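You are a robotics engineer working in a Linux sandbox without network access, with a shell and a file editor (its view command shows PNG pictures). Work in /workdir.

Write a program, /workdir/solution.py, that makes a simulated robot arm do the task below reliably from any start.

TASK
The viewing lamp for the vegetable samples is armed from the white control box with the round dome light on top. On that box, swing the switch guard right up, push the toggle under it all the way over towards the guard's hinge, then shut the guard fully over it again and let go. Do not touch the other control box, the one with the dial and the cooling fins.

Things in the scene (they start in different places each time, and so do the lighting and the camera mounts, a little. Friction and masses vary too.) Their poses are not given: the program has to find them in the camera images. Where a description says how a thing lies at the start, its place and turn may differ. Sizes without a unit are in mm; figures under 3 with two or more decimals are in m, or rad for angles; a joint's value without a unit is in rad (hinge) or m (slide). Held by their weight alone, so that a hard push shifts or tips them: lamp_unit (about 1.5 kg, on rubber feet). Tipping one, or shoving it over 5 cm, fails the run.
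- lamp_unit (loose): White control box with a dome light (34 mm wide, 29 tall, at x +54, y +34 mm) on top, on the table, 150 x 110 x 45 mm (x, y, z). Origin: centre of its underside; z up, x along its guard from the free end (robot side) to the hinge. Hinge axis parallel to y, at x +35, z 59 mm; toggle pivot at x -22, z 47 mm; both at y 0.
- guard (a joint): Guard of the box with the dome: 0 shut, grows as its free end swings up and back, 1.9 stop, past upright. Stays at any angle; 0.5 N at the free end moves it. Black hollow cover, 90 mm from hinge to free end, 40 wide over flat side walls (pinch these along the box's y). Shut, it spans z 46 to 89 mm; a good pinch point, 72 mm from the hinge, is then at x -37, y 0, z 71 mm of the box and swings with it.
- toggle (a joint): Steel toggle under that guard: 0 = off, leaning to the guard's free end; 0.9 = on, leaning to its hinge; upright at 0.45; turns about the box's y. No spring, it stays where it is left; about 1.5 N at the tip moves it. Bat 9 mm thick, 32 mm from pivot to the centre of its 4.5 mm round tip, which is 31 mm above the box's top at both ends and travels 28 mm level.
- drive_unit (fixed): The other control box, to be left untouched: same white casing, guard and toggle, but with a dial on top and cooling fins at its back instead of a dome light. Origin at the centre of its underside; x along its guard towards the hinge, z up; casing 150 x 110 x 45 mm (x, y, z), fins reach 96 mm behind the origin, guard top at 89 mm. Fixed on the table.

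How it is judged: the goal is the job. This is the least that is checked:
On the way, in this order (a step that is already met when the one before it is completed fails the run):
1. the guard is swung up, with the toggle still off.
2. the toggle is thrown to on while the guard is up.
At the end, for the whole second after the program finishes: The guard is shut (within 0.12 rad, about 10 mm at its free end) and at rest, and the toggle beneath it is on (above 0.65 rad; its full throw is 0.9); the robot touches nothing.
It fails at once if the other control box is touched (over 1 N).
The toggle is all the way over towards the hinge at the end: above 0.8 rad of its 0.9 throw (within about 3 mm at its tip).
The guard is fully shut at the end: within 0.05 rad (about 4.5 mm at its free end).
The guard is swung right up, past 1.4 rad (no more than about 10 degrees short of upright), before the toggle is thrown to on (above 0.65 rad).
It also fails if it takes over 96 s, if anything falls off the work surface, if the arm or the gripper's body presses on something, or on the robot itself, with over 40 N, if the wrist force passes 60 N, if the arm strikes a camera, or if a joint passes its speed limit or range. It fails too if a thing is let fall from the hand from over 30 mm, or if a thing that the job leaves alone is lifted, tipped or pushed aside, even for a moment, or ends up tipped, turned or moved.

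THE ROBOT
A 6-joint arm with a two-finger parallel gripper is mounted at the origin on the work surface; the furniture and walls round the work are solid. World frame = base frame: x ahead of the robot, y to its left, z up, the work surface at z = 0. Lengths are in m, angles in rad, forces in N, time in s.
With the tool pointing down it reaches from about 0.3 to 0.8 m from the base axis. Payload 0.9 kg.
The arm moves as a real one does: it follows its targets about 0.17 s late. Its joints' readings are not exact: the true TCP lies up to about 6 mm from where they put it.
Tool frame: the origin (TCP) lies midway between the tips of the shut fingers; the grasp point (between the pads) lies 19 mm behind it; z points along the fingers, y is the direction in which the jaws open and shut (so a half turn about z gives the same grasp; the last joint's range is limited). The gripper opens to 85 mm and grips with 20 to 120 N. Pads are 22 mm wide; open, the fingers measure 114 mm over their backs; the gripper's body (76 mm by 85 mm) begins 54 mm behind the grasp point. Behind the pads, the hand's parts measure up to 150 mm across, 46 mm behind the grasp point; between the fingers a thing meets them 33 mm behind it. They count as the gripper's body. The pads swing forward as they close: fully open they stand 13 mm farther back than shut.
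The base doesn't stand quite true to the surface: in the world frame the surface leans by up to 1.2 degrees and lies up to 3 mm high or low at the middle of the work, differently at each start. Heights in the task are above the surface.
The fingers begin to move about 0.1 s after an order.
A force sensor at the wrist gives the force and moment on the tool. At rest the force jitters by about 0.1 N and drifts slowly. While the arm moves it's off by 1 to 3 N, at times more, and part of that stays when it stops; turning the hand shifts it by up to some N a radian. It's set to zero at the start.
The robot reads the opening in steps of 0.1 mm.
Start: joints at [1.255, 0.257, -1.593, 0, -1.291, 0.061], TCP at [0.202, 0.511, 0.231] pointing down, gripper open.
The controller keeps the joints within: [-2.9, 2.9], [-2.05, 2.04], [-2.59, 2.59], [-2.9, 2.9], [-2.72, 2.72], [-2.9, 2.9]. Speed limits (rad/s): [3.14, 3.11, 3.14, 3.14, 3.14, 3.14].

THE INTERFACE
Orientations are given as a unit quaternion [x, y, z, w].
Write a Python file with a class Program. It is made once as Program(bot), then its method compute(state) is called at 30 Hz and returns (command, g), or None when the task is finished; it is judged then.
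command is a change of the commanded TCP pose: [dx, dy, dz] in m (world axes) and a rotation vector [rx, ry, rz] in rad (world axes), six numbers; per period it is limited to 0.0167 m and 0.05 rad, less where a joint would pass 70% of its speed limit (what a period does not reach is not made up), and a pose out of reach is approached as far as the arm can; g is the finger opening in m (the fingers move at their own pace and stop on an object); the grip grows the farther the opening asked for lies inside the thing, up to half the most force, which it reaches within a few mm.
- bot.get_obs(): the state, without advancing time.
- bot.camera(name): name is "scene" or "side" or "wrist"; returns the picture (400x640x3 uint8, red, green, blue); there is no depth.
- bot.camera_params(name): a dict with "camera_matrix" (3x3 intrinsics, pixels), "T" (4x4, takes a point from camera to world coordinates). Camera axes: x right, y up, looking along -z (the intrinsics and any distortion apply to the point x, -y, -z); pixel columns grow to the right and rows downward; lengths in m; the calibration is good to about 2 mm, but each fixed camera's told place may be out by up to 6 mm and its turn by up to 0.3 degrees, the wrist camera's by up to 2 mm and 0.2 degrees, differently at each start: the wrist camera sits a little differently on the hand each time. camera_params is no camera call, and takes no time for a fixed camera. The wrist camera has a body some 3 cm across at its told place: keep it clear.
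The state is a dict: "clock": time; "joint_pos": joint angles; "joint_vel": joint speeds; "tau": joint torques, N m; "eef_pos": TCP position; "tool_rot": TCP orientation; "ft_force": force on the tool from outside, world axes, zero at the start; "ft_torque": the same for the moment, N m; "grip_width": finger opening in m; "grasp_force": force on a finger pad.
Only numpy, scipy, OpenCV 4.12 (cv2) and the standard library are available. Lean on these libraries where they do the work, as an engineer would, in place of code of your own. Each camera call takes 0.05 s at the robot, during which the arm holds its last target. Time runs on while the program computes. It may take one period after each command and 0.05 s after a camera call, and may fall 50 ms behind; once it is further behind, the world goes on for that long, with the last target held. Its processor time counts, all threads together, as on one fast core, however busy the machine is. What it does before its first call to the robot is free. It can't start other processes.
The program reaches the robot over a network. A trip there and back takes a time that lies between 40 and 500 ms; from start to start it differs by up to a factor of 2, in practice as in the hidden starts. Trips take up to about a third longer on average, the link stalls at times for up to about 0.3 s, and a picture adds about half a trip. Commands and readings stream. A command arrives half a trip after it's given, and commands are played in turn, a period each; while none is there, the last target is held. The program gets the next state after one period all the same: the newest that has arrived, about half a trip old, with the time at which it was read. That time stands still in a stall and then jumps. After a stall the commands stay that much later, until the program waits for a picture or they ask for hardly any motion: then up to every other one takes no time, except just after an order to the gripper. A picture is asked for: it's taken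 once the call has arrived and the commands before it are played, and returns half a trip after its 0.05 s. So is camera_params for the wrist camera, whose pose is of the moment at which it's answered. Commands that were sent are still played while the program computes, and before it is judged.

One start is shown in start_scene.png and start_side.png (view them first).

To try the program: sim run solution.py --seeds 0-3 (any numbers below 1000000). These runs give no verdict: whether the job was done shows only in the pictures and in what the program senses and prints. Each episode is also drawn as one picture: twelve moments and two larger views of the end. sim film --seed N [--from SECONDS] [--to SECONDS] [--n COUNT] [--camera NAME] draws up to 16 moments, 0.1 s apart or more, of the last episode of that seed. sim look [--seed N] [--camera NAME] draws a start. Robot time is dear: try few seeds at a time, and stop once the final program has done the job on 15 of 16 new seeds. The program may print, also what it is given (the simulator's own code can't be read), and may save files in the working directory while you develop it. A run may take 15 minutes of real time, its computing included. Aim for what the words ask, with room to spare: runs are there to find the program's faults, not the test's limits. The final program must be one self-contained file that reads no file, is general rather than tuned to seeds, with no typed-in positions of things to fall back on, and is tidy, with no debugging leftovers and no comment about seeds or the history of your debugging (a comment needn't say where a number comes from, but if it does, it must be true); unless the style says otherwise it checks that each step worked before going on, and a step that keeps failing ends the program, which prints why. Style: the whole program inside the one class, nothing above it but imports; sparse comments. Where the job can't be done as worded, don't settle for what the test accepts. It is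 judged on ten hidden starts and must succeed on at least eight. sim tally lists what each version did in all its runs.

View /workdir/start_scene.png

View /workdir/start_side.png

```bash
cd /workdir; ls -la; sim --help; sim run --help; sim look --help; sim film --help; nproc; python3 -c "import cv2,scipy,numpy;print(cv2.__version__,scipy.__version__,numpy.__version__)"
```

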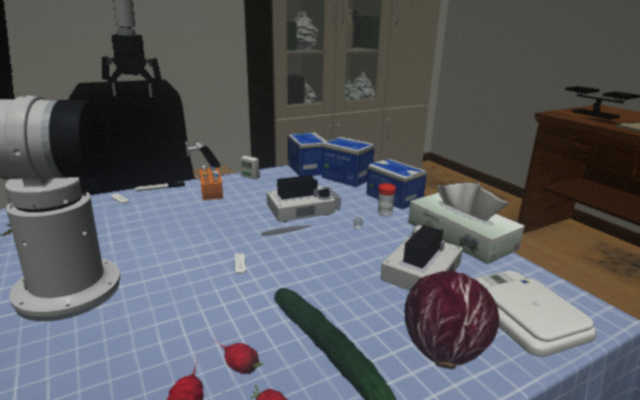

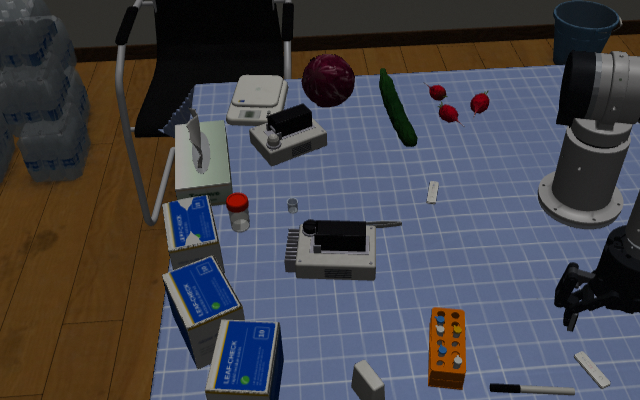

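```text
total 720
drwxr-xr-x  3 agent agent   4096 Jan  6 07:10 .
drwxr-xr-x 23 root  root    4096 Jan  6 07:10 ..
drwxr-xr-x  2 agent agent   4096 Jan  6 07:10 pics
-rw-r--r--  1 agent agent 373549 Jan  1  1970 start_scene.png
-rw-r--r--  1 agent agent 345443 Jan  1  1970 start_side.png
usage: sim [-h] {run,look,film,tally} ...

positional arguments:
  {run,look,film,tally}

options:
  -h, --help            show this help message and exit
usage: sim run [-h] [--seeds SEEDS] [--film] program

positional arguments:
  program

options:
  -h, --help     show this help message and exit
  --seeds SEEDS
  --film
usage: sim look [-h] [--seed SEED] [--camera CAMERA]

options:
  -h, --help       show this help message and exit
  --seed SEED
  --camera CAMERA
usage: sim film [-h] [--seed SEED] [--from START] [--to STOP] [--n N]
                [--camera CAMERA]

options:
  -h, --help       show this help message and exit
  --seed SEED
  --from START
  --to STOP
  --n N
  --camera CAMERA
4
4.12.0 1.16.1 2.3.5
```

```bash
cd /workdir; for s in 1 2 3 4 5 6; do for c in scene side; do sim look --seed $s --camera $c; done; done; sim look --seed 1 --camera wrist; ls pics; sim tally
```

```text
picture: /workdir/pics/look_1.png
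picture: /workdir/pics/look_2.png
picture: /workdir/pics/look_3.png
picture: /workdir/pics/look_4.png
picture: /workdir/pics/look_5.png
picture: /workdir/pics/look_6.png
picture: /workdir/pics/look_7.png
picture: /workdir/pics/look_8.png
picture: /workdir/pics/look_9.png
picture: /workdir/pics/look_10.png
picture: /workdir/pics/look_11.png
picture: /workdir/pics/look_12.png
picture: /workdir/pics/look_13.png
look_1.png
look_10.png
look_11.png
look_12.png
look_13.png
look_2.png
look_3.png
look_4.png
look_5.png
look_6.png
look_7.png
look_8.png
look_9.png
no runs yet
```

```bash
cd /workdir; python3 -c "
import cv2,numpy as np
I=[cv2.imread(f'pics/look_{i}.png') for i in range(1,14)]
print([i.shape for i in I])
cv2.imwrite('m1.png',np.vstack([np.hstack(I[2*k:2*k+2]) for k in range(3)]))
cv2.imwrite('m2.png',np.vstack([np.hstack(I[2*k:2*k+2]) for k in range(3,6)]))
"
```

View /workdir/m1.png

View /workdir/m2.png

View /workdir/pics/look_13.png

```text
[(400, 640, 3), (400, 640, 3), (400, 640, 3), (400, 640, 3), (400, 640, 3), (400, 640, 3), (400, 640, 3), (400, 640, 3), (400, 640, 3), (400, 640, 3), (400, 640, 3), (400, 640, 3), (400, 640, 3)]
```

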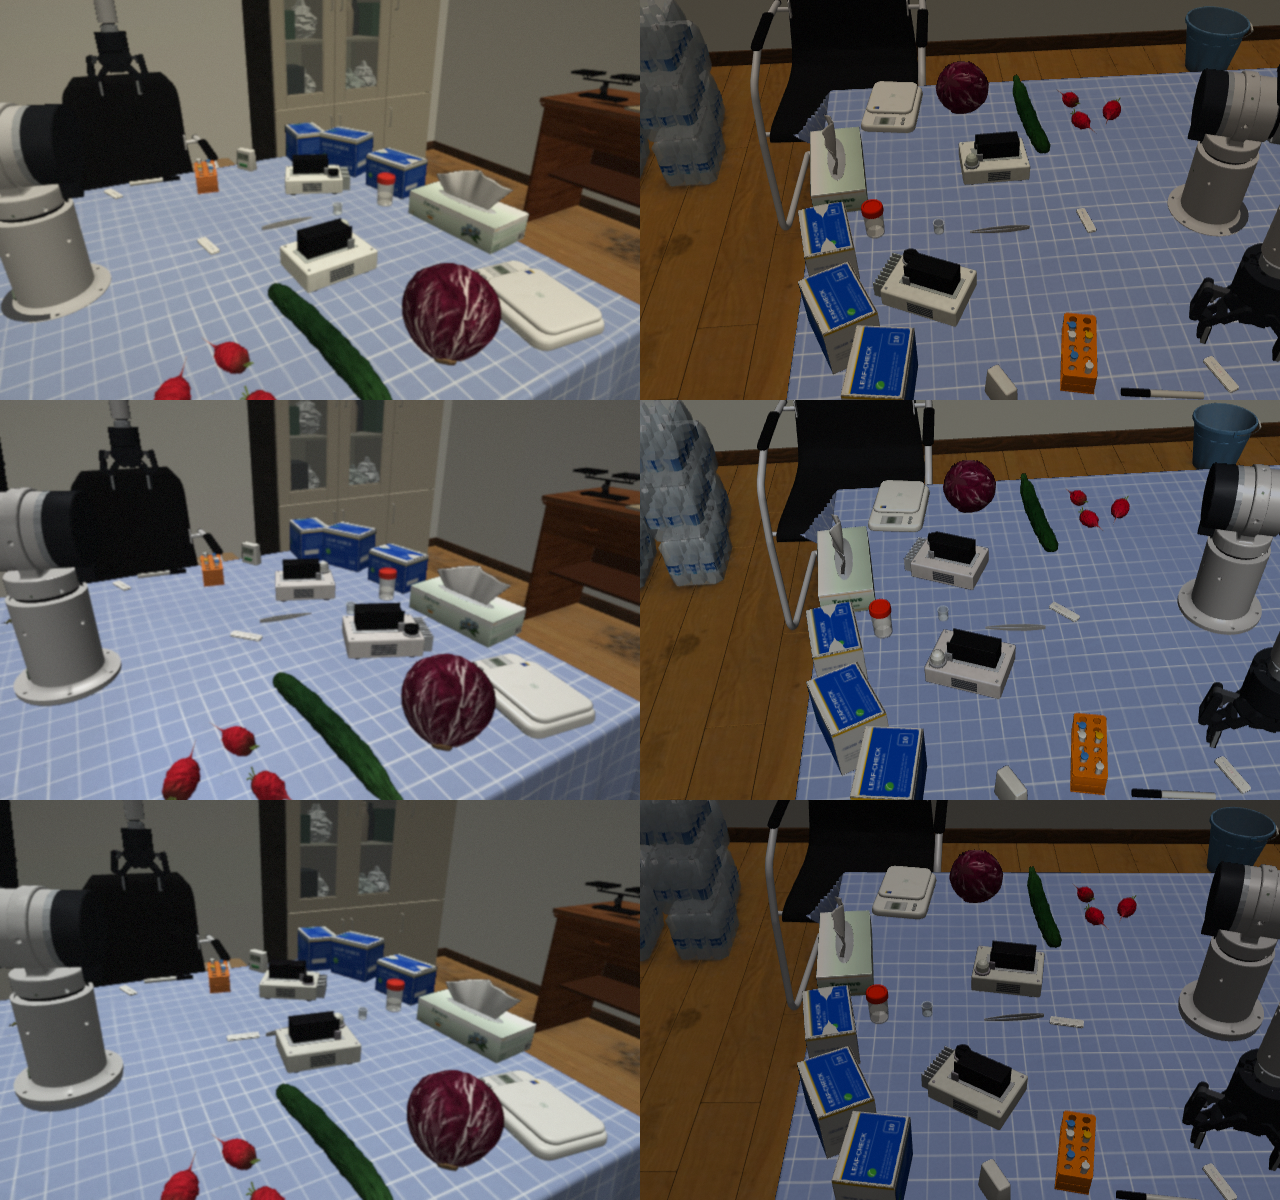

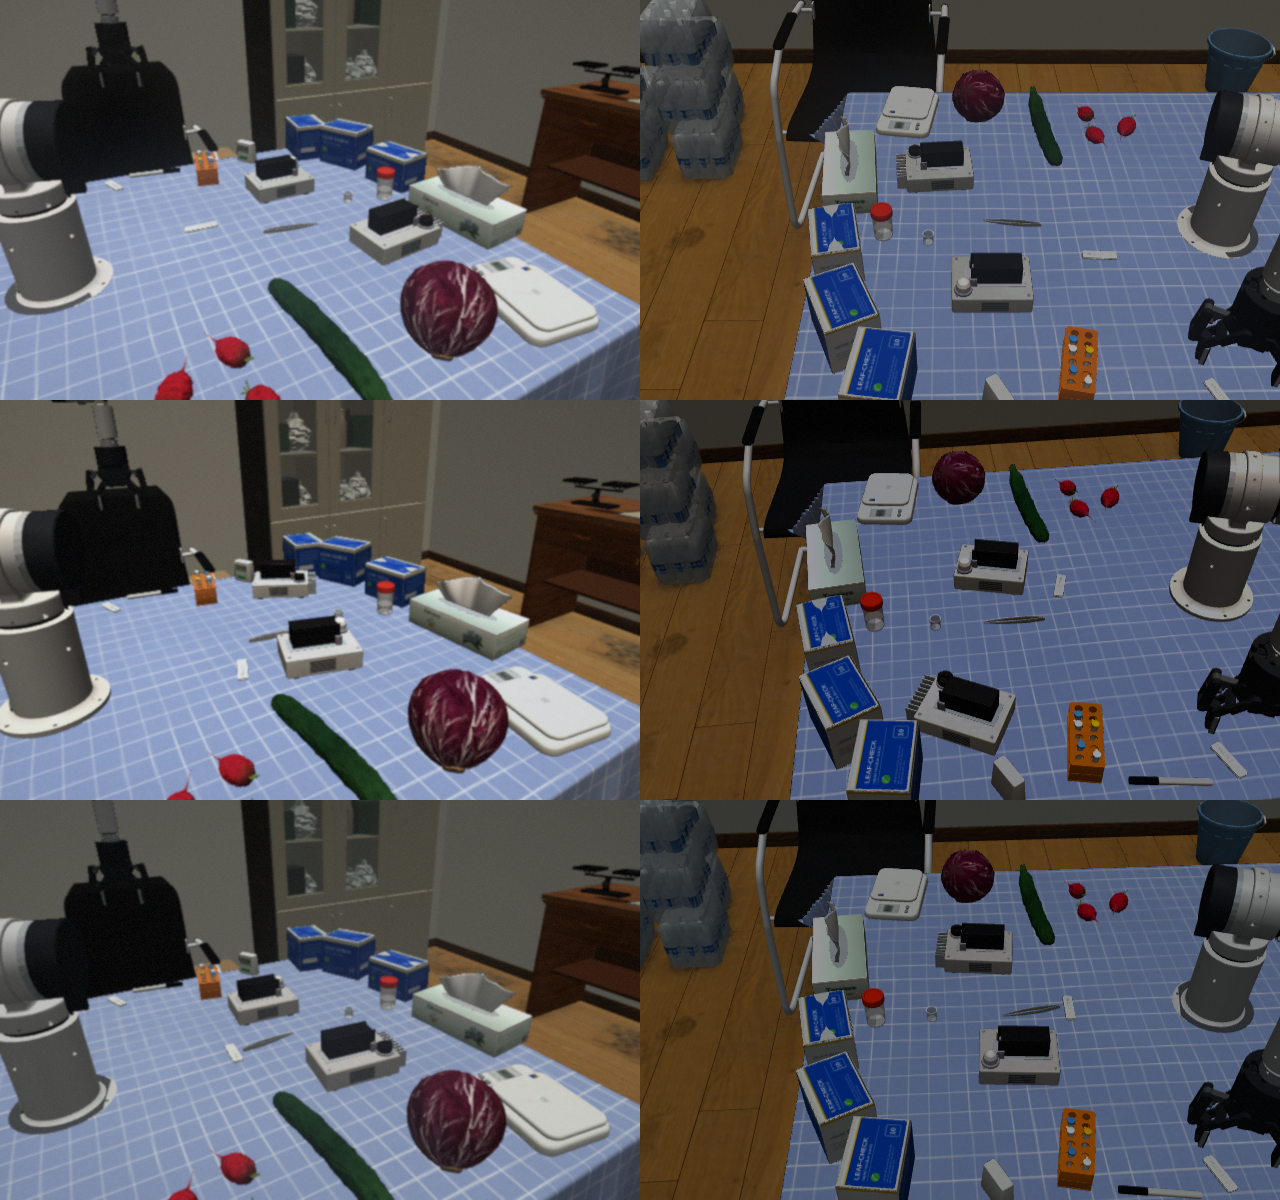

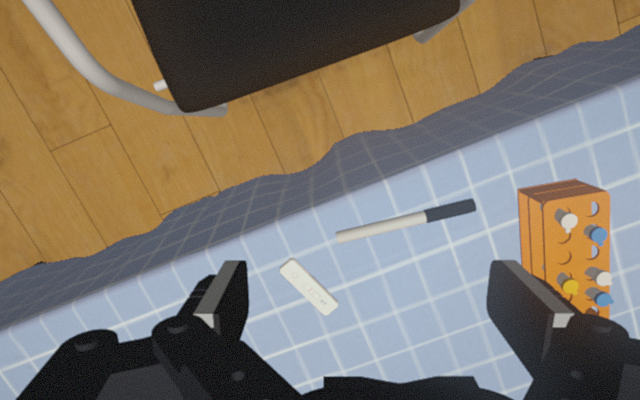

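```bash
cd /workdir; mkdir -p d; cat > probe.py <<'E'
import numpy as np, cv2, pickle, time
class Program:
    def __init__(s,bot):
        s.bot=bot
    def compute(s,st):
        np.set_printoptions(precision=4,suppress=True)
        print(st)
        out={}
        for c in ['scene','side','wrist']:
            p=s.bot.camera_params(c); im=s.bot.camera(c); out[c]=(p,im); print(c,p,s.bot.get_obs()['clock'])
        out['st']=st
        pickle.dump(out,open(f'/workdir/d/p_{time.time_ns()}.pkl','wb'))
        return None
E
sim run probe.py --seeds 1; ls d
```

```text
seed 1: ran (1.87 s)
  peaks (forces smoothed over 0.04 s; joint_speed as a share of its limit): {'wrist_N': 0.07, 'joint_speed': 0.0}
  printed:
    {'clock': 0.0, 'joint_pos': array([ 1.2546,  0.2577, -1.594 ,  0.0001, -1.2911,  0.0606]), 'joint_vel': array([-0.0001,  0.0001, -0.0005, -0.0002,  0.0001,  0.0009]), 'tau': array([ -0.2976, -20.4734,  16.7834,  -0.6409,   0.0463,   0.0484]), 'eef_pos': array([0.2022, 0.5112, 0.2307]), 'tool_rot': array([ 0.827 ,  0.5622, -0.0005,  0.0003]), 'ft_force': array([0., 0., 0.]), 'ft_torque': array([0.0049, 0.0033, 0.0018]), 'grasp_force': 0.0, 'grip_width': 0.085344}
    scene {'camera_matrix': array([[431.9029,   0.    , 324.0587],
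           [  0.    , 431.9029, 194.1735],
           [  0.    ,   0.    ,   1.    ]]), 'T': array([[ 0.874 ,  0.2118, -0.4372,  0.1154],
           [-0.4856,  0.3499, -0.8011, -0.7786],
           [-0.0167,  0.9125,  0.4087,  0.4635],
           [ 0.    ,  0.    ,  0.    ,  1.    ]])} 0.1333
    side {'camera_matrix': array([[654.1429,   0.    , 329.4998],
           [  0.    , 654.1429, 197.7096],
           [  0.    ,   0.    ,   1.    ]]), 'T': array([[-0.9963, -0.0484,  0.0703,  0.61  ],
           [ 0.0847, -0.6646,  0.7424,  0.9908],
           [ 0.0108,  0.7457,  0.6662,  0.9619],
           [ 0.    ,  0.    ,  0.    ,  1.    ]])} 0.2833
    wrist {'camera_matrix': array([[399.0391,   0.    , 326.6755],
           [  0.    , 399.0391, 196.6338],
           [  0.    ,   0.    ,   1.    ]]), 'T': array([[ 0.93  ,  0.3545,  0.0968,  0.2125],
           [-0.3675,  0.8972,  0.245 ,  0.5782],
           [-0.    , -0.2634,  0.9647,  0.3726],
           [ 0.    ,  0.    ,  0.    ,  1.    ]])} 0.5333
1 run
p_1799219506463128483.pkl
```

```bash
cd /workdir; cat > t1.py <<'E'
import cv2,numpy as np,pickle,glob
from scipy.spatial.transform import Rotation as R
np.set_printoptions(precision=4,suppress=True)
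d=pickle.load(open(glob.glob('d/p_*')[0],'rb'))
st=d['st'];Tt=np.eye(4);Tt[:3,:3]=R.from_quat(st['tool_rot']).as_matrix();Tt[:3,3]=st['eef_pos']
print(np.linalg.inv(Tt)@d['wrist'][0]['T'])
def proj(p,P):
    c=(P-p['T'][:3,3])@p['T'][:3,:3]*[1,-1,-1]; u=c@p['camera_matrix'].T; return u[...,:2]/u[...,2:]
xs=np.arange(.25,.95,.001);ys=np.arange(.5,-.5,-.001);X,Y=np.meshgrid(xs,ys)
o=[]
for c in['side','scene']:
    u=proj(d[c][0],np.dstack([X,Y,X*0+.045])).astype('f4')
    o.append(cv2.remap(d[c][1],u[...,0],u[...,1],cv2.INTER_CUBIC)[...,::-1])
cv2.imwrite('m1.png',np.hstack(o))
print(d['side'][1][145,355],d['side'][1][165,375],d['side'][1][195,375])
E
python3 t1.py
```

View /workdir/m1.png

```text
[[ 0.0005  0.965   0.2623  0.066 ]
 [ 1.     -0.0005 -0.0001 -0.0151]
 [ 0.      0.2623 -0.965  -0.1419]
 [ 0.      0.      0.      1.    ]]
[5 5 6] [168 161 142] [ 96 104 126]
```

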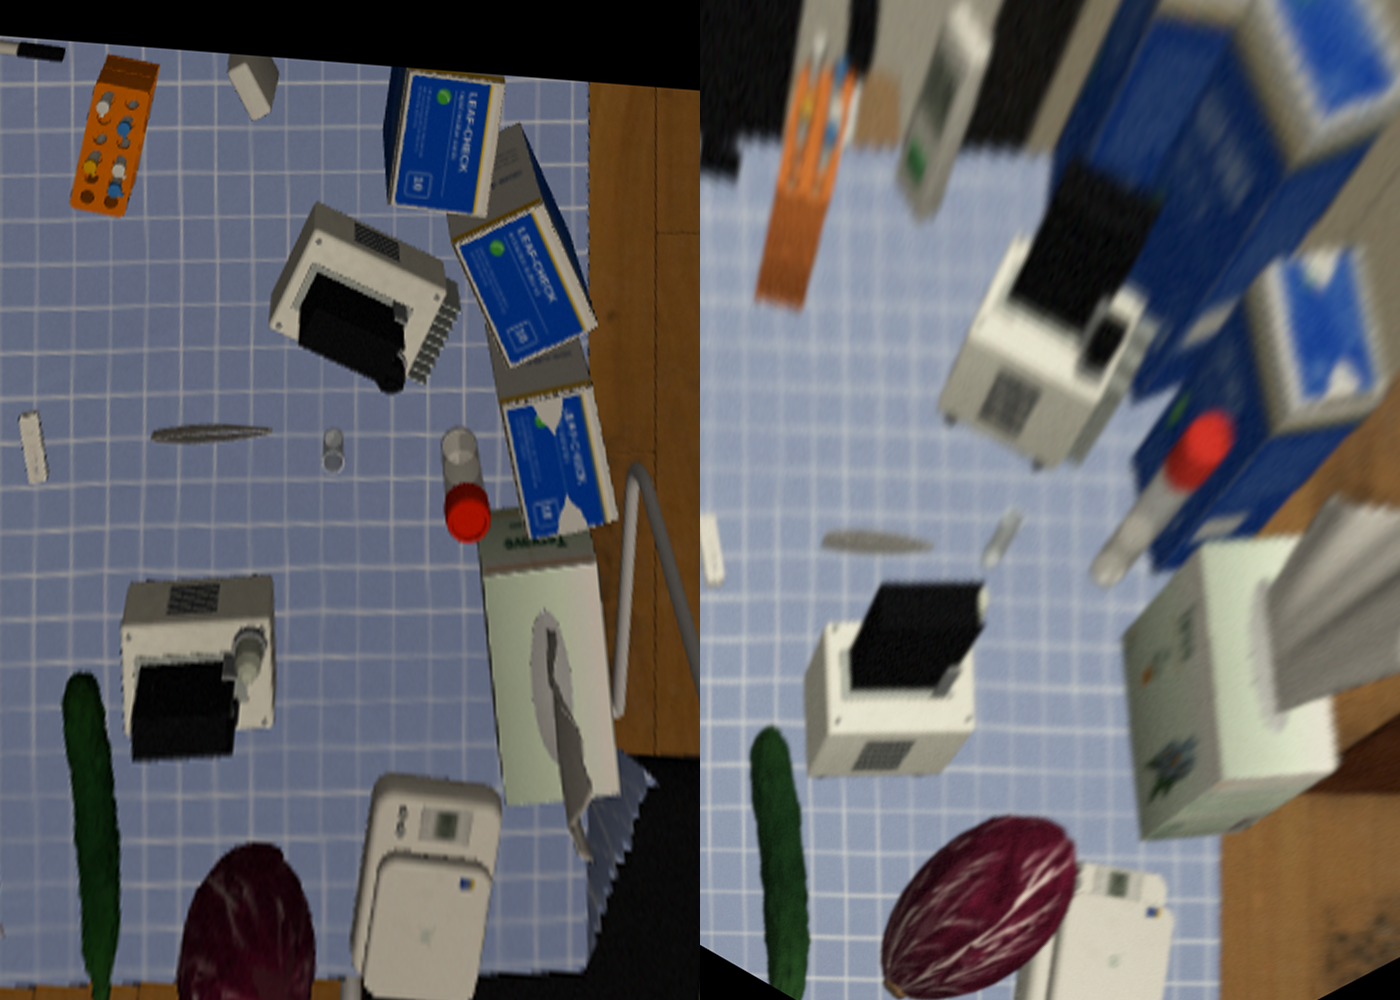

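```bash
cd /workdir; cat > solution.py <<'E'
import itertools

import cv2
import numpy as np
from scipy.optimize import least_squares
from scipy.spatial.transform import Rotation


class Program:
    DT = 1 / 30
    CASE = ((-.075, .075), (-.055, .055), (0, .045))
    GUARD = ((-.055, .035), (-.02, .02), (.046, .089))

    def __init__(self, bot):
        self.bot = bot
        self.state = bot.get_obs()
        self.pos = np.array(self.state["eef_pos"], float)
        self.rot = Rotation.from_quat(self.state["tool_rot"])
        self.opening = .085
        self.steps = self.job()

    def compute(self, state):
        self.state = state
        try:
            return next(self.steps), self.opening
        except StopIteration:
            return None
        except RuntimeError as why:
            print("Stopped:", why)
            return None

    # ---- geometry

    @staticmethod
    def frame(pos, rot):
        T = np.eye(4)
        T[:3, :3], T[:3, 3] = rot.as_matrix(), pos
        return T

    @staticmethod
    def apply(T, points):
        return np.asarray(points, float) @ T[:3, :3].T + T[:3, 3]

    @staticmethod
    def corners(extent):
        return np.array(list(itertools.product(*extent)), float)

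    @staticmethod
    def project(cam, points):
        local = (points - cam["T"][:3, 3]) @ cam["T"][:3, :3] * [1, -1, -1]
        pixels = local @ cam["camera_matrix"].T
        return pixels[..., :2] / pixels[..., 2:]

    @staticmethod
    def lift(cam, pixel, height):
        ray = cam["T"][:3, :3] @ (np.linalg.solve(cam["camera_matrix"], [*pixel, 1]) * [1, -1, -1])
        return cam["T"][:3, 3] + ray * (height - cam["T"][2, 3]) / ray[2]

    # ---- vision

    def find_boxes(self, cam, image):
        """Rough poses of things that look like a white casing with a black guard, best first."""
        red = image[..., 0].astype(np.float32)
        dark = (cv2.blur(image, (3, 3)).max(2) < .3 * np.median(image.max(2))).astype(np.uint8)
        dark = cv2.morphologyEx(dark, cv2.MORPH_OPEN, np.ones((5, 5), np.uint8))
        _, _, stats, centres = cv2.connectedComponentsWithStats(dark)
        case, guard = self.corners(self.CASE), self.corners(self.GUARD)
        found = []
        for centre, area in zip(centres[1:], stats[1:, cv2.CC_STAT_AREA]):
            spot = self.lift(cam, centre, .068) * [1, 1, 0]
            if area < 150 or not .25 < np.hypot(*spot[:2]) < .9:
                continue
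            best = (-1, None)
            for yaw in np.arctan2(spot[1], spot[0]) + np.radians(np.arange(-80, 81, 4)):
                T = self.frame(spot, Rotation.from_euler("z", yaw))
                parts = [self.project(cam, self.apply(T, p)) for p in (case, case[1::2], guard)]
                low = np.floor(np.vstack(parts).min(0)).astype(int) - 4
                size = np.ceil(np.vstack(parts).max(0)).astype(int) + 4 - low
                sketch = np.full(size[::-1], .6, np.float32)
                for part, shade in zip(parts, (.65, 1., 0.)):
                    hull = cv2.convexHull(np.round((part - low) * 16).astype(np.int32))
                    cv2.fillConvexPoly(sketch, hull, shade, shift=4)
                slack = 16
                window = cv2.getRectSubPix(red, (size + 2 * slack).tolist(), (low + (size - 1) / 2).tolist())
                _, score, _, shift = cv2.minMaxLoc(cv2.matchTemplate(window, sketch, cv2.TM_CCOEFF_NORMED))
                if score > best[0]:
                    middle = self.project(cam, spot + [0, 0, .045]) + shift - slack
                    T[:2, 3] = self.lift(cam, middle, .045)[:2]
                    best = (score, T)
            found.append(best)
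        return sorted(found, key=lambda f: -f[0])

    # ---- motion

    def command(self, pos, rot):
        step = np.r_[pos - self.pos, (rot * self.rot.inv()).as_rotvec()]
        self.pos, self.rot = np.array(pos, float), rot
        return step

    def wait(self, seconds):
        for _ in range(round(seconds / self.DT)):
            yield np.zeros(6)

    def follow(self, path, seconds):
        count = max(2, int(np.ceil(seconds / self.DT)))
        for i in range(1, count + 1):
            yield self.command(*path((1 - np.cos(np.pi * i / count)) / 2))

    def move(self, pos, rot, speed=.15):
        start, first = self.pos, self.rot
        turn = (rot * first.inv()).as_rotvec()
        seconds = max(np.linalg.norm(pos - start) / speed, np.linalg.norm(turn) / .6, .4)
        yield from self.follow(lambda s: (start + s * (pos - start), Rotation.from_rotvec(s * turn) * first), seconds)

    def job(self):
        yield np.zeros(6)
E
cat > t2.py <<'E'
import cv2,numpy as np,pickle,glob,time
from solution import Program
np.set_printoptions(precision=3,suppress=True)
d=pickle.load(open(glob.glob('d/p_*')[0],'rb'))
P=Program.__new__(Program)
for f in ['start_side.png']+[f'pics/look_{i}.png' for i in range(2,13,2)]:
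    t=time.time();r=P.find_boxes(d['side'][0],cv2.imread(f)[...,::-1].copy())
    print(f,round(time.time()-t,2),[(round(s,2),T[:2,3],round(np.degrees(np.arctan2(T[1,0],T[0,0])).item())) for s,T in r])
E
python3 t2.py
```

```text
start_side.png 0.28 [(0.77, array([0.513, 0.105]), -5), (0.66, array([ 0.324, -0.25 ]), -86), (0.64, array([ 0.594, -0.28 ]), 30), (0.52, array([0.08 , 0.284]), 1), (0.51, array([-0.104, -0.309]), -95), (0.48, array([ 0.482, -0.4  ]), 25), (0.48, array([ 0.457, -0.415]), -124), (0.38, array([-0.474, -0.706]), 179), (0.29, array([0.287, 0.484]), 78)]
pics/look_2.png 0.23 [(0.81, array([ 0.449, -0.177]), 2), (0.8, array([0.61 , 0.188]), -22), (0.64, array([ 0.515, -0.368]), -6), (0.55, array([-0.061, -0.245]), -104), (0.5, array([0.097, 0.313]), -2), (0.4, array([-0.452, -0.673]), 179), (0.29, array([0.296, 0.434]), 85)]
pics/look_4.png 0.26 [(0.88, array([0.527, 0.134]), -21), (0.86, array([ 0.549, -0.18 ]), -22), (0.6, array([ 0.326, -0.243]), -78), (0.58, array([0.091, 0.322]), 0), (0.57, array([ 0.494, -0.372]), -2), (0.56, array([-0.088, -0.257]), -108), (0.41, array([ 0.179, -0.632]), 2), (0.28, array([0.281, 0.436]), 91)]
pics/look_6.png 0.2 [(0.8, array([ 0.417, -0.138]), -15), (0.79, array([0.516, 0.194]), -35), (0.69, array([ 0.473, -0.412]), 8), (0.53, array([-0.1  , -0.258]), -102), (0.46, array([0.104, 0.324]), -3), (0.37, array([0.313, 0.494]), 77)]
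pics/look_8.png 0.19 [(0.84, array([0.494, 0.186]), -5), (0.75, array([ 0.576, -0.156]), 5), (0.62, array([ 0.474, -0.327]), 0), (0.49, array([0.113, 0.361]), -3), (0.44, array([ 0.173, -0.551]), 11), (0.43, array([-0.078, -0.551]), -179)]
pics/look_10.png 0.29 [(0.8, array([ 0.455, -0.148]), -14), (0.76, array([0.546, 0.253]), -23), (0.7, array([ 0.52 , -0.408]), 9), (0.53, array([0.081, 0.294]), 1), (0.47, array([ 0.339, -0.28 ]), -80), (0.45, array([-0.473, -0.76 ]), 173), (0.41, array([ 0.544, -0.692]), 4), (0.21, array([0.566, 0.307]), 87), (0.2, array([0.277, 0.413]), 86)]
pics/look_12.png 0.28 [(0.84, array([0.433, 0.124]), -4), (0.78, array([ 0.478, -0.214]), -5), (0.62, array([ 0.499, -0.421]), -3), (0.56, array([ 0.483, -0.417]), -4), (0.54, array([ 0.325, -0.286]), -82), (0.52, array([-0.081, -0.256]), -99), (0.5, array([0.1  , 0.322]), -2), (0.44, array([-0.476, -0.696]), 158), (0.29, array([0.299, 0.43 ]), 85)]
```

```bash
cd /workdir; python3 - <<'E'
s=open('solution.py').read()
s=s.replace('''        red = image[..., 0].astype(np.float32)
        dark = (cv2.blur(image, (3, 3)).max(2) < .3 * np.median(image.max(2))).astype(np.uint8)
''','''        smooth = cv2.GaussianBlur(image, (3, 3), 0).astype(np.float32)
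        smooth /= np.percentile(smooth.max(2), 70)
        tone = np.minimum(smooth.max(2), .5) + np.clip(smooth.min(2) - .5, 0, .5)
        dark = (tone < .22).astype(np.uint8)
''').replace("getRectSubPix(red,","getRectSubPix(tone,")
open('solution.py','w').write(s)
E
python3 t2.py
```

```text
start_side.png 0.33 [(0.78, array([0.513, 0.105]), -5), (0.67, array([ 0.325, -0.251]), -84), (0.66, array([ 0.594, -0.28 ]), 30), (0.52, array([0.08 , 0.284]), 1), (0.5, array([ 0.479, -0.4  ]), 40), (0.4, array([-0.471, -0.704]), 179), (0.38, array([ 0.51 , -0.668]), -4), (0.32, array([0.55 , 0.223]), 1), (0.31, array([-0.415, -0.709]), 175), (0.28, array([0.286, 0.484]), 78)]
pics/look_2.png 0.25 [(0.8, array([0.61, 0.19]), -22), (0.8, array([ 0.449, -0.18 ]), 2), (0.67, array([ 0.513, -0.37 ]), -6), (0.57, array([-0.061, -0.245]), -96), (0.52, array([0.097, 0.313]), -2), (0.43, array([-0.43 , -0.663]), 175), (0.28, array([0.301, 0.469]), 73)]
pics/look_4.png 0.22 [(0.89, array([0.527, 0.134]), -21), (0.88, array([ 0.549, -0.179]), -22), (0.61, array([ 0.325, -0.243]), -78), (0.59, array([0.092, 0.323]), 0), (0.58, array([-0.088, -0.257]), -108), (0.29, array([0.29 , 0.492]), 71)]
pics/look_6.png 0.28 [(0.8, array([ 0.419, -0.139]), -11), (0.79, array([0.518, 0.194]), -35), (0.71, array([ 0.473, -0.41 ]), 8), (0.54, array([-0.101, -0.26 ]), -106), (0.51, array([ 0.314, -0.386]), -94), (0.47, array([0.104, 0.324]), -3), (0.39, array([0.313, 0.494]), 77), (0.3, array([0.52 , 0.246]), 47)]
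pics/look_8.png 0.19 [(0.84, array([0.493, 0.188]), -2), (0.76, array([ 0.575, -0.156]), 5), (0.66, array([ 0.475, -0.333]), -4), (0.51, array([0.114, 0.362]), -3), (0.36, array([-0.076, -0.546]), -179)]
pics/look_10.png 0.36 [(0.81, array([ 0.455, -0.148]), -14), (0.79, array([0.548, 0.253]), -23), (0.71, array([ 0.517, -0.409]), 13), (0.54, array([0.081, 0.293]), 1), (0.48, array([-0.449, -0.755]), 177), (0.48, array([ 0.353, -0.375]), -84), (0.44, array([ 0.337, -0.274]), -89), (0.37, array([ 0.543, -0.68 ]), 0), (0.32, array([ 0.495, -0.013]), -1), (0.21, array([0.538, 0.309]), 63), (0.21, array([0.265, 0.42 ]), 54)]
pics/look_12.png 0.3 [(0.85, array([0.433, 0.124]), -3), (0.8, array([ 0.478, -0.214]), -5), (0.64, array([ 0.499, -0.421]), -3), (0.58, array([ 0.483, -0.417]), -5), (0.54, array([-0.081, -0.257]), -95), (0.5, array([0.1  , 0.322]), -2), (0.5, array([-0.476, -0.696]), 158), (0.33, array([0.465, 0.242]), -1), (0.3, array([0.294, 0.43 ]), 77)]
```

```bash
cd /workdir; python3 - <<'E'
s=open('solution.py').read()
s=s.replace('''        tone = np.minimum(smooth.max(2), .5) + np.clip''','''        tint = np.abs(smooth[..., 0] - smooth[..., 1])
        tone = np.minimum(smooth.max(2) + 3 * tint, .5) + np.clip''')
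open('solution.py','w').write(s)
E
python3 t2.py
cat > mk.py <<'E'
import sys
open(sys.argv[2],'w').write(open('solution.py').read().replace('class Program:','class Base:')+'\n'+open(sys.argv[1]).read())
E
cat > p2.txt <<'E'
import pickle,time
class Program(Base):
    def snap(s,c,tag):
        im=s.bot.camera(c);p=s.bot.camera_params(c);st=s.bot.get_obs()
        s.log.append((tag,c,p,im,st,s.pos.copy(),s.rot.as_quat()))
        if c=='wrist':
            Tt=s.frame(st['eef_pos'],Rotation.from_quat(st['tool_rot']))
            H=np.linalg.inv(Tt)@p['T']
            print(tag,round(st['clock'],2),'err',(st['eef_pos']-s.pos)*1e3,'he',H[:3,3]*1e3,Rotation.from_matrix(H[:3,:3]).as_rotvec(),'q',st['joint_pos'],'F',st['ft_force'])
        return p,im
    def job(s):
        np.set_printoptions(precision=3,suppress=True,linewidth=200)
        s.log=[]
        s.snap('scene','s'); s.snap('wrist','start')
        f=s.find_boxes(*s.snap('side','s'))
        print([(round(a,2),T[:2,3]) for a,T in f])
        for k,(a,T) in enumerate(f[:2]):
            r=Rotation.from_matrix(T[:3,:3])*Rotation.from_euler('x',np.pi)
            if k==0: yield from s.move(np.r_[s.apply(T,[-.035,0,0])[:2],.23],r,.2)
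            for z in (.19,.13):
                yield from s.move(s.apply(T,[-.035,0,z]),r)
                yield from s.wait(.6)
                s.snap('wrist',f'b{k}z{z}')
            if k==0:
                s.opening=0.
                yield from s.move(s.apply(T,[-.035,0,.19]),r)
                yield from s.wait(.8)
                s.snap('wrist','shut');s.opening=.085
        pickle.dump(s.log,open(f'/workdir/d/h_{time.time_ns()}.pkl','wb'))
E
python3 mk.py p2.txt probe.py
```

```text
start_side.png 0.23 [(0.77, array([0.515, 0.105]), -5), (0.67, array([ 0.594, -0.28 ]), 30), (0.54, array([-0.101, -0.301]), -99), (0.53, array([0.08 , 0.284]), 1), (0.33, array([0.55 , 0.223]), 1), (0.29, array([0.265, 0.461]), -2)]
pics/look_2.png 0.19 [(0.81, array([ 0.45 , -0.177]), 6), (0.8, array([0.61, 0.19]), -22), (0.58, array([-0.063, -0.244]), -100), (0.51, array([0.097, 0.313]), -1), (0.27, array([0.302, 0.471]), 73)]
pics/look_4.png 0.19 [(0.89, array([0.527, 0.135]), -21), (0.87, array([ 0.549, -0.179]), -22), (0.59, array([0.091, 0.322]), 0), (0.58, array([-0.087, -0.255]), -103), (0.28, array([0.29 , 0.492]), 75)]
pics/look_6.png 0.19 [(0.81, array([ 0.419, -0.138]), -11), (0.8, array([0.518, 0.194]), -35), (0.56, array([-0.099, -0.258]), -106), (0.47, array([0.104, 0.324]), -3), (0.39, array([0.313, 0.494]), 77)]
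pics/look_8.png 0.07 [(0.51, array([0.114, 0.36 ]), -3)]
pics/look_10.png 0.22 [(0.83, array([ 0.455, -0.148]), -14), (0.81, array([0.548, 0.253]), -23), (0.55, array([0.081, 0.292]), 1), (0.54, array([-0.099, -0.319]), -29), (0.22, array([0.566, 0.306]), 87), (0.21, array([0.268, 0.424]), 58)]
pics/look_12.png 0.19 [(0.85, array([0.433, 0.124]), -4), (0.79, array([ 0.478, -0.214]), -1), (0.55, array([-0.081, -0.251]), -102), (0.53, array([0.102, 0.322]), -3), (0.29, array([0.294, 0.43 ]), 77)]
```

```bash
cd /workdir; python3 -c "
import cv2,numpy as np
im=cv2.imread('pics/look_8.png');print(im[258:282:2,355,::-1],np.percentile(im.max(2),70))
cv2.imwrite('m1.png',cv2.resize(im[120:330,230:420],None,fx=4,fy=4,interpolation=cv2.INTER_CUBIC))"
```

View /workdir/m1.png

```text
[[25 26 31]
 [26 28 33]
 [23 24 30]
 [24 25 31]
 [25 25 31]
 [25 26 30]
 [19 20 26]
 [19 21 27]
 [19 22 25]
 [21 23 27]
 [17 21 24]
 [21 22 27]] 142.0
```

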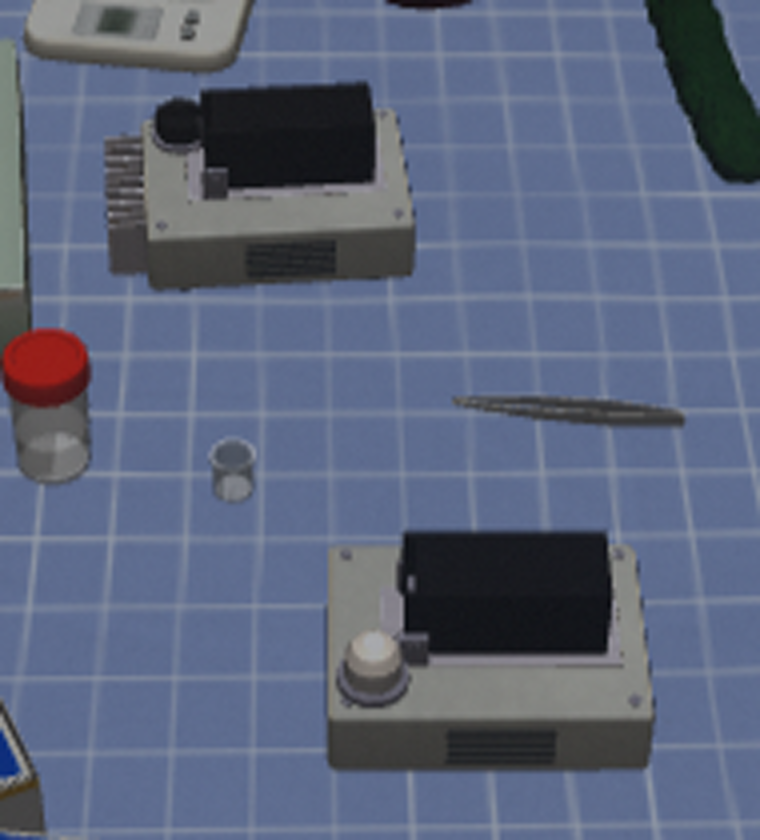

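```bash
cd /workdir; python3 - <<'E'
s=open('solution.py').read()
a=s.index("        dark = (tone < .22)");b=s.index("            best = (-1, None)")
s=s[:a]+'''        spots = []
        for level in (.2, .33, .45):
            dark = cv2.morphologyEx((tone < level).astype(np.uint8), cv2.MORPH_OPEN, np.ones((5, 5), np.uint8))
            _, _, stats, centres = cv2.connectedComponentsWithStats(dark)
            for centre, area in zip(centres[1:], stats[1:, cv2.CC_STAT_AREA]):
                spot = self.lift(cam, centre, .068) * [1, 1, 0]
                in_reach = spot[0] > 0 and .28 < np.linalg.norm(spot) < .85
                if area > 150 and in_reach and all(np.linalg.norm(spot - s) > .012 for s in spots):
                    spots.append(spot)
        case, guard = self.corners(self.CASE), self.corners(self.GUARD)
        found = []
        for spot in spots:
'''+s[b:]
s=s.replace('''        return sorted(found, key=lambda f: -f[0])
''','''        boxes = []
        for score, T in sorted(found, key=lambda f: -f[0]):
            if all(np.linalg.norm(T[:3, 3] - b[1][:3, 3]) > .08 for b in boxes):
                boxes.append((score, T))
        return boxes
''')
open('solution.py','w').write(s)
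E
python3 t2.py; python3 mk.py p2.txt probe.py; sim run probe.py --seeds 4
```

```text
start_side.png 0.43 [(0.77, array([0.515, 0.105]), -5), (0.67, array([ 0.594, -0.28 ]), 30), (0.43, array([0.759, 0.327]), 80), (0.42, array([ 0.617, -0.137]), -4), (0.39, array([0.7  , 0.466]), -4), (0.36, array([ 0.451, -0.415]), -118), (0.34, array([0.559, 0.221]), 0), (0.31, array([0.496, 0.467]), 89), (0.31, array([0.782, 0.16 ]), 10), (0.29, array([0.265, 0.461]), -2), (0.25, array([ 0.717, -0.007]), -62)]
pics/look_2.png 0.28 [(0.81, array([ 0.449, -0.18 ]), 2), (0.8, array([0.61, 0.19]), -22), (0.52, array([0.096, 0.313]), -1), (0.36, array([ 0.484, -0.053]), -9), (0.34, array([ 0.217, -0.645]), 1), (0.31, array([ 0.054, -0.653]), -9), (0.27, array([0.302, 0.471]), 73)]
pics/look_4.png 0.24 [(0.89, array([0.527, 0.135]), -21), (0.87, array([ 0.549, -0.179]), -22), (0.61, array([0.093, 0.322]), -1), (0.28, array([0.29 , 0.492]), 75)]
pics/look_6.png 0.39 [(0.81, array([ 0.419, -0.139]), -11), (0.8, array([0.518, 0.194]), -35), (0.47, array([0.105, 0.325]), -3), (0.4, array([ 0.139, -0.662]), -2), (0.39, array([0.313, 0.494]), 77), (0.37, array([0.776, 0.302]), 79), (0.37, array([ 0.27 , -0.682]), 12), (0.3, array([ 0.469, -0.021]), 8), (0.26, array([0.518, 0.468]), 88)]
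pics/look_8.png 0.26 [(0.84, array([0.493, 0.187]), -2), (0.76, array([ 0.576, -0.158]), 1), (0.52, array([ 0.476, -0.332]), -4), (0.49, array([0.112, 0.361]), -3), (0.34, array([ 0.581, -0.024]), 11), (0.32, array([0.527, 0.301]), -3)]
pics/look_10.png 0.53 [(0.83, array([ 0.455, -0.148]), -14), (0.81, array([0.548, 0.253]), -23), (0.65, array([ 0.515, -0.403]), 20), (0.41, array([0.761, 0.327]), 79), (0.37, array([ 0.42 , -0.662]), 25), (0.35, array([ 0.052, -0.733]), -2), (0.31, array([ 0.493, -0.012]), -4), (0.29, array([0.502, 0.462]), 121), (0.28, array([0.652, 0.459]), 86), (0.25, array([0.785, 0.167]), -2), (0.25, array([ 0.75 , -0.004]), 2), (0.21, array([0.265, 0.42 ]), 54)]
pics/look_12.png 0.37 [(0.85, array([0.433, 0.124]), -3), (0.79, array([ 0.478, -0.214]), -1), (0.55, array([0.105, 0.32 ]), -3), (0.41, array([ 0.162, -0.701]), 2), (0.39, array([ 0.298, -0.706]), 9), (0.37, array([ 0.52 , -0.082]), -4), (0.33, array([0.465, 0.242]), -1), (0.29, array([0.294, 0.43 ]), 77)]
seed 4: ran (12.57 s, 0.28 s of it while the program computed)
  peaks (forces smoothed over 0.04 s; joint_speed as a share of its limit): {'wrist_N': 1.44, 'joint_speed': 0.2}
  printed:
    start 0.28 err [ 0.002 -0.    -0.002] he [  65.825  -15.109 -141.698] [2.08  2.079 0.278] q [ 1.255  0.258 -1.594  0.    -1.291  0.061] F [-0.155 -0.145  0.144]
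    [(0.84, array([0.503, 0.166])), (0.76, array([ 0.605, -0.184])), (0.52, array([ 0.516, -0.371])), (0.51, array([0.104, 0.309])), (0.34, array([ 0.603, -0.045])), (0.33, array([0.531, 0.28 ]))]
    b0z0.19 4.26 err [0.156 0.303 0.733] he [  65.826  -15.109 -141.695] [2.08  2.079 0.278] q [ 0.405  0.163 -1.799 -0.    -1.178  0.36 ] F [0.214 1.954 0.064]
    b0z0.13 5.43 err [0.173 0.319 0.672] he [  65.828  -15.108 -141.697] [2.08  2.079 0.278] q [ 0.405  0.23  -1.863 -0.    -1.047  0.36 ] F [ 0.026  2.413 -0.064]
    shut 6.82 err [0.129 0.178 0.474] he [  65.828  -15.106 -141.695] [2.08  2.079 0.278] q [ 0.405  0.164 -1.799 -0.001 -1.178  0.36 ] F [ 0.385  1.401 -0.11 ]
    b1z0.19 10.07 err [0.123 0.341 0.575] he [  65.827  -15.109 -141.696] [2.08  2.079 0.278] q [-0.263  0.404 -1.495  0.    -1.242 -0.385] F [ 0.26   1.317 -0.088]
    b1z0.13 11.25 err [0.279 0.243 0.972] he [  65.827  -15.108 -141.696] [2.08  2.079 0.278] q [-0.263  0.459 -1.557  0.    -1.124 -0.385] F [0.157 1.844 0.04 ]
seed 4 drawn, picture: /workdir/pics/film_2_4.png
1 run
```

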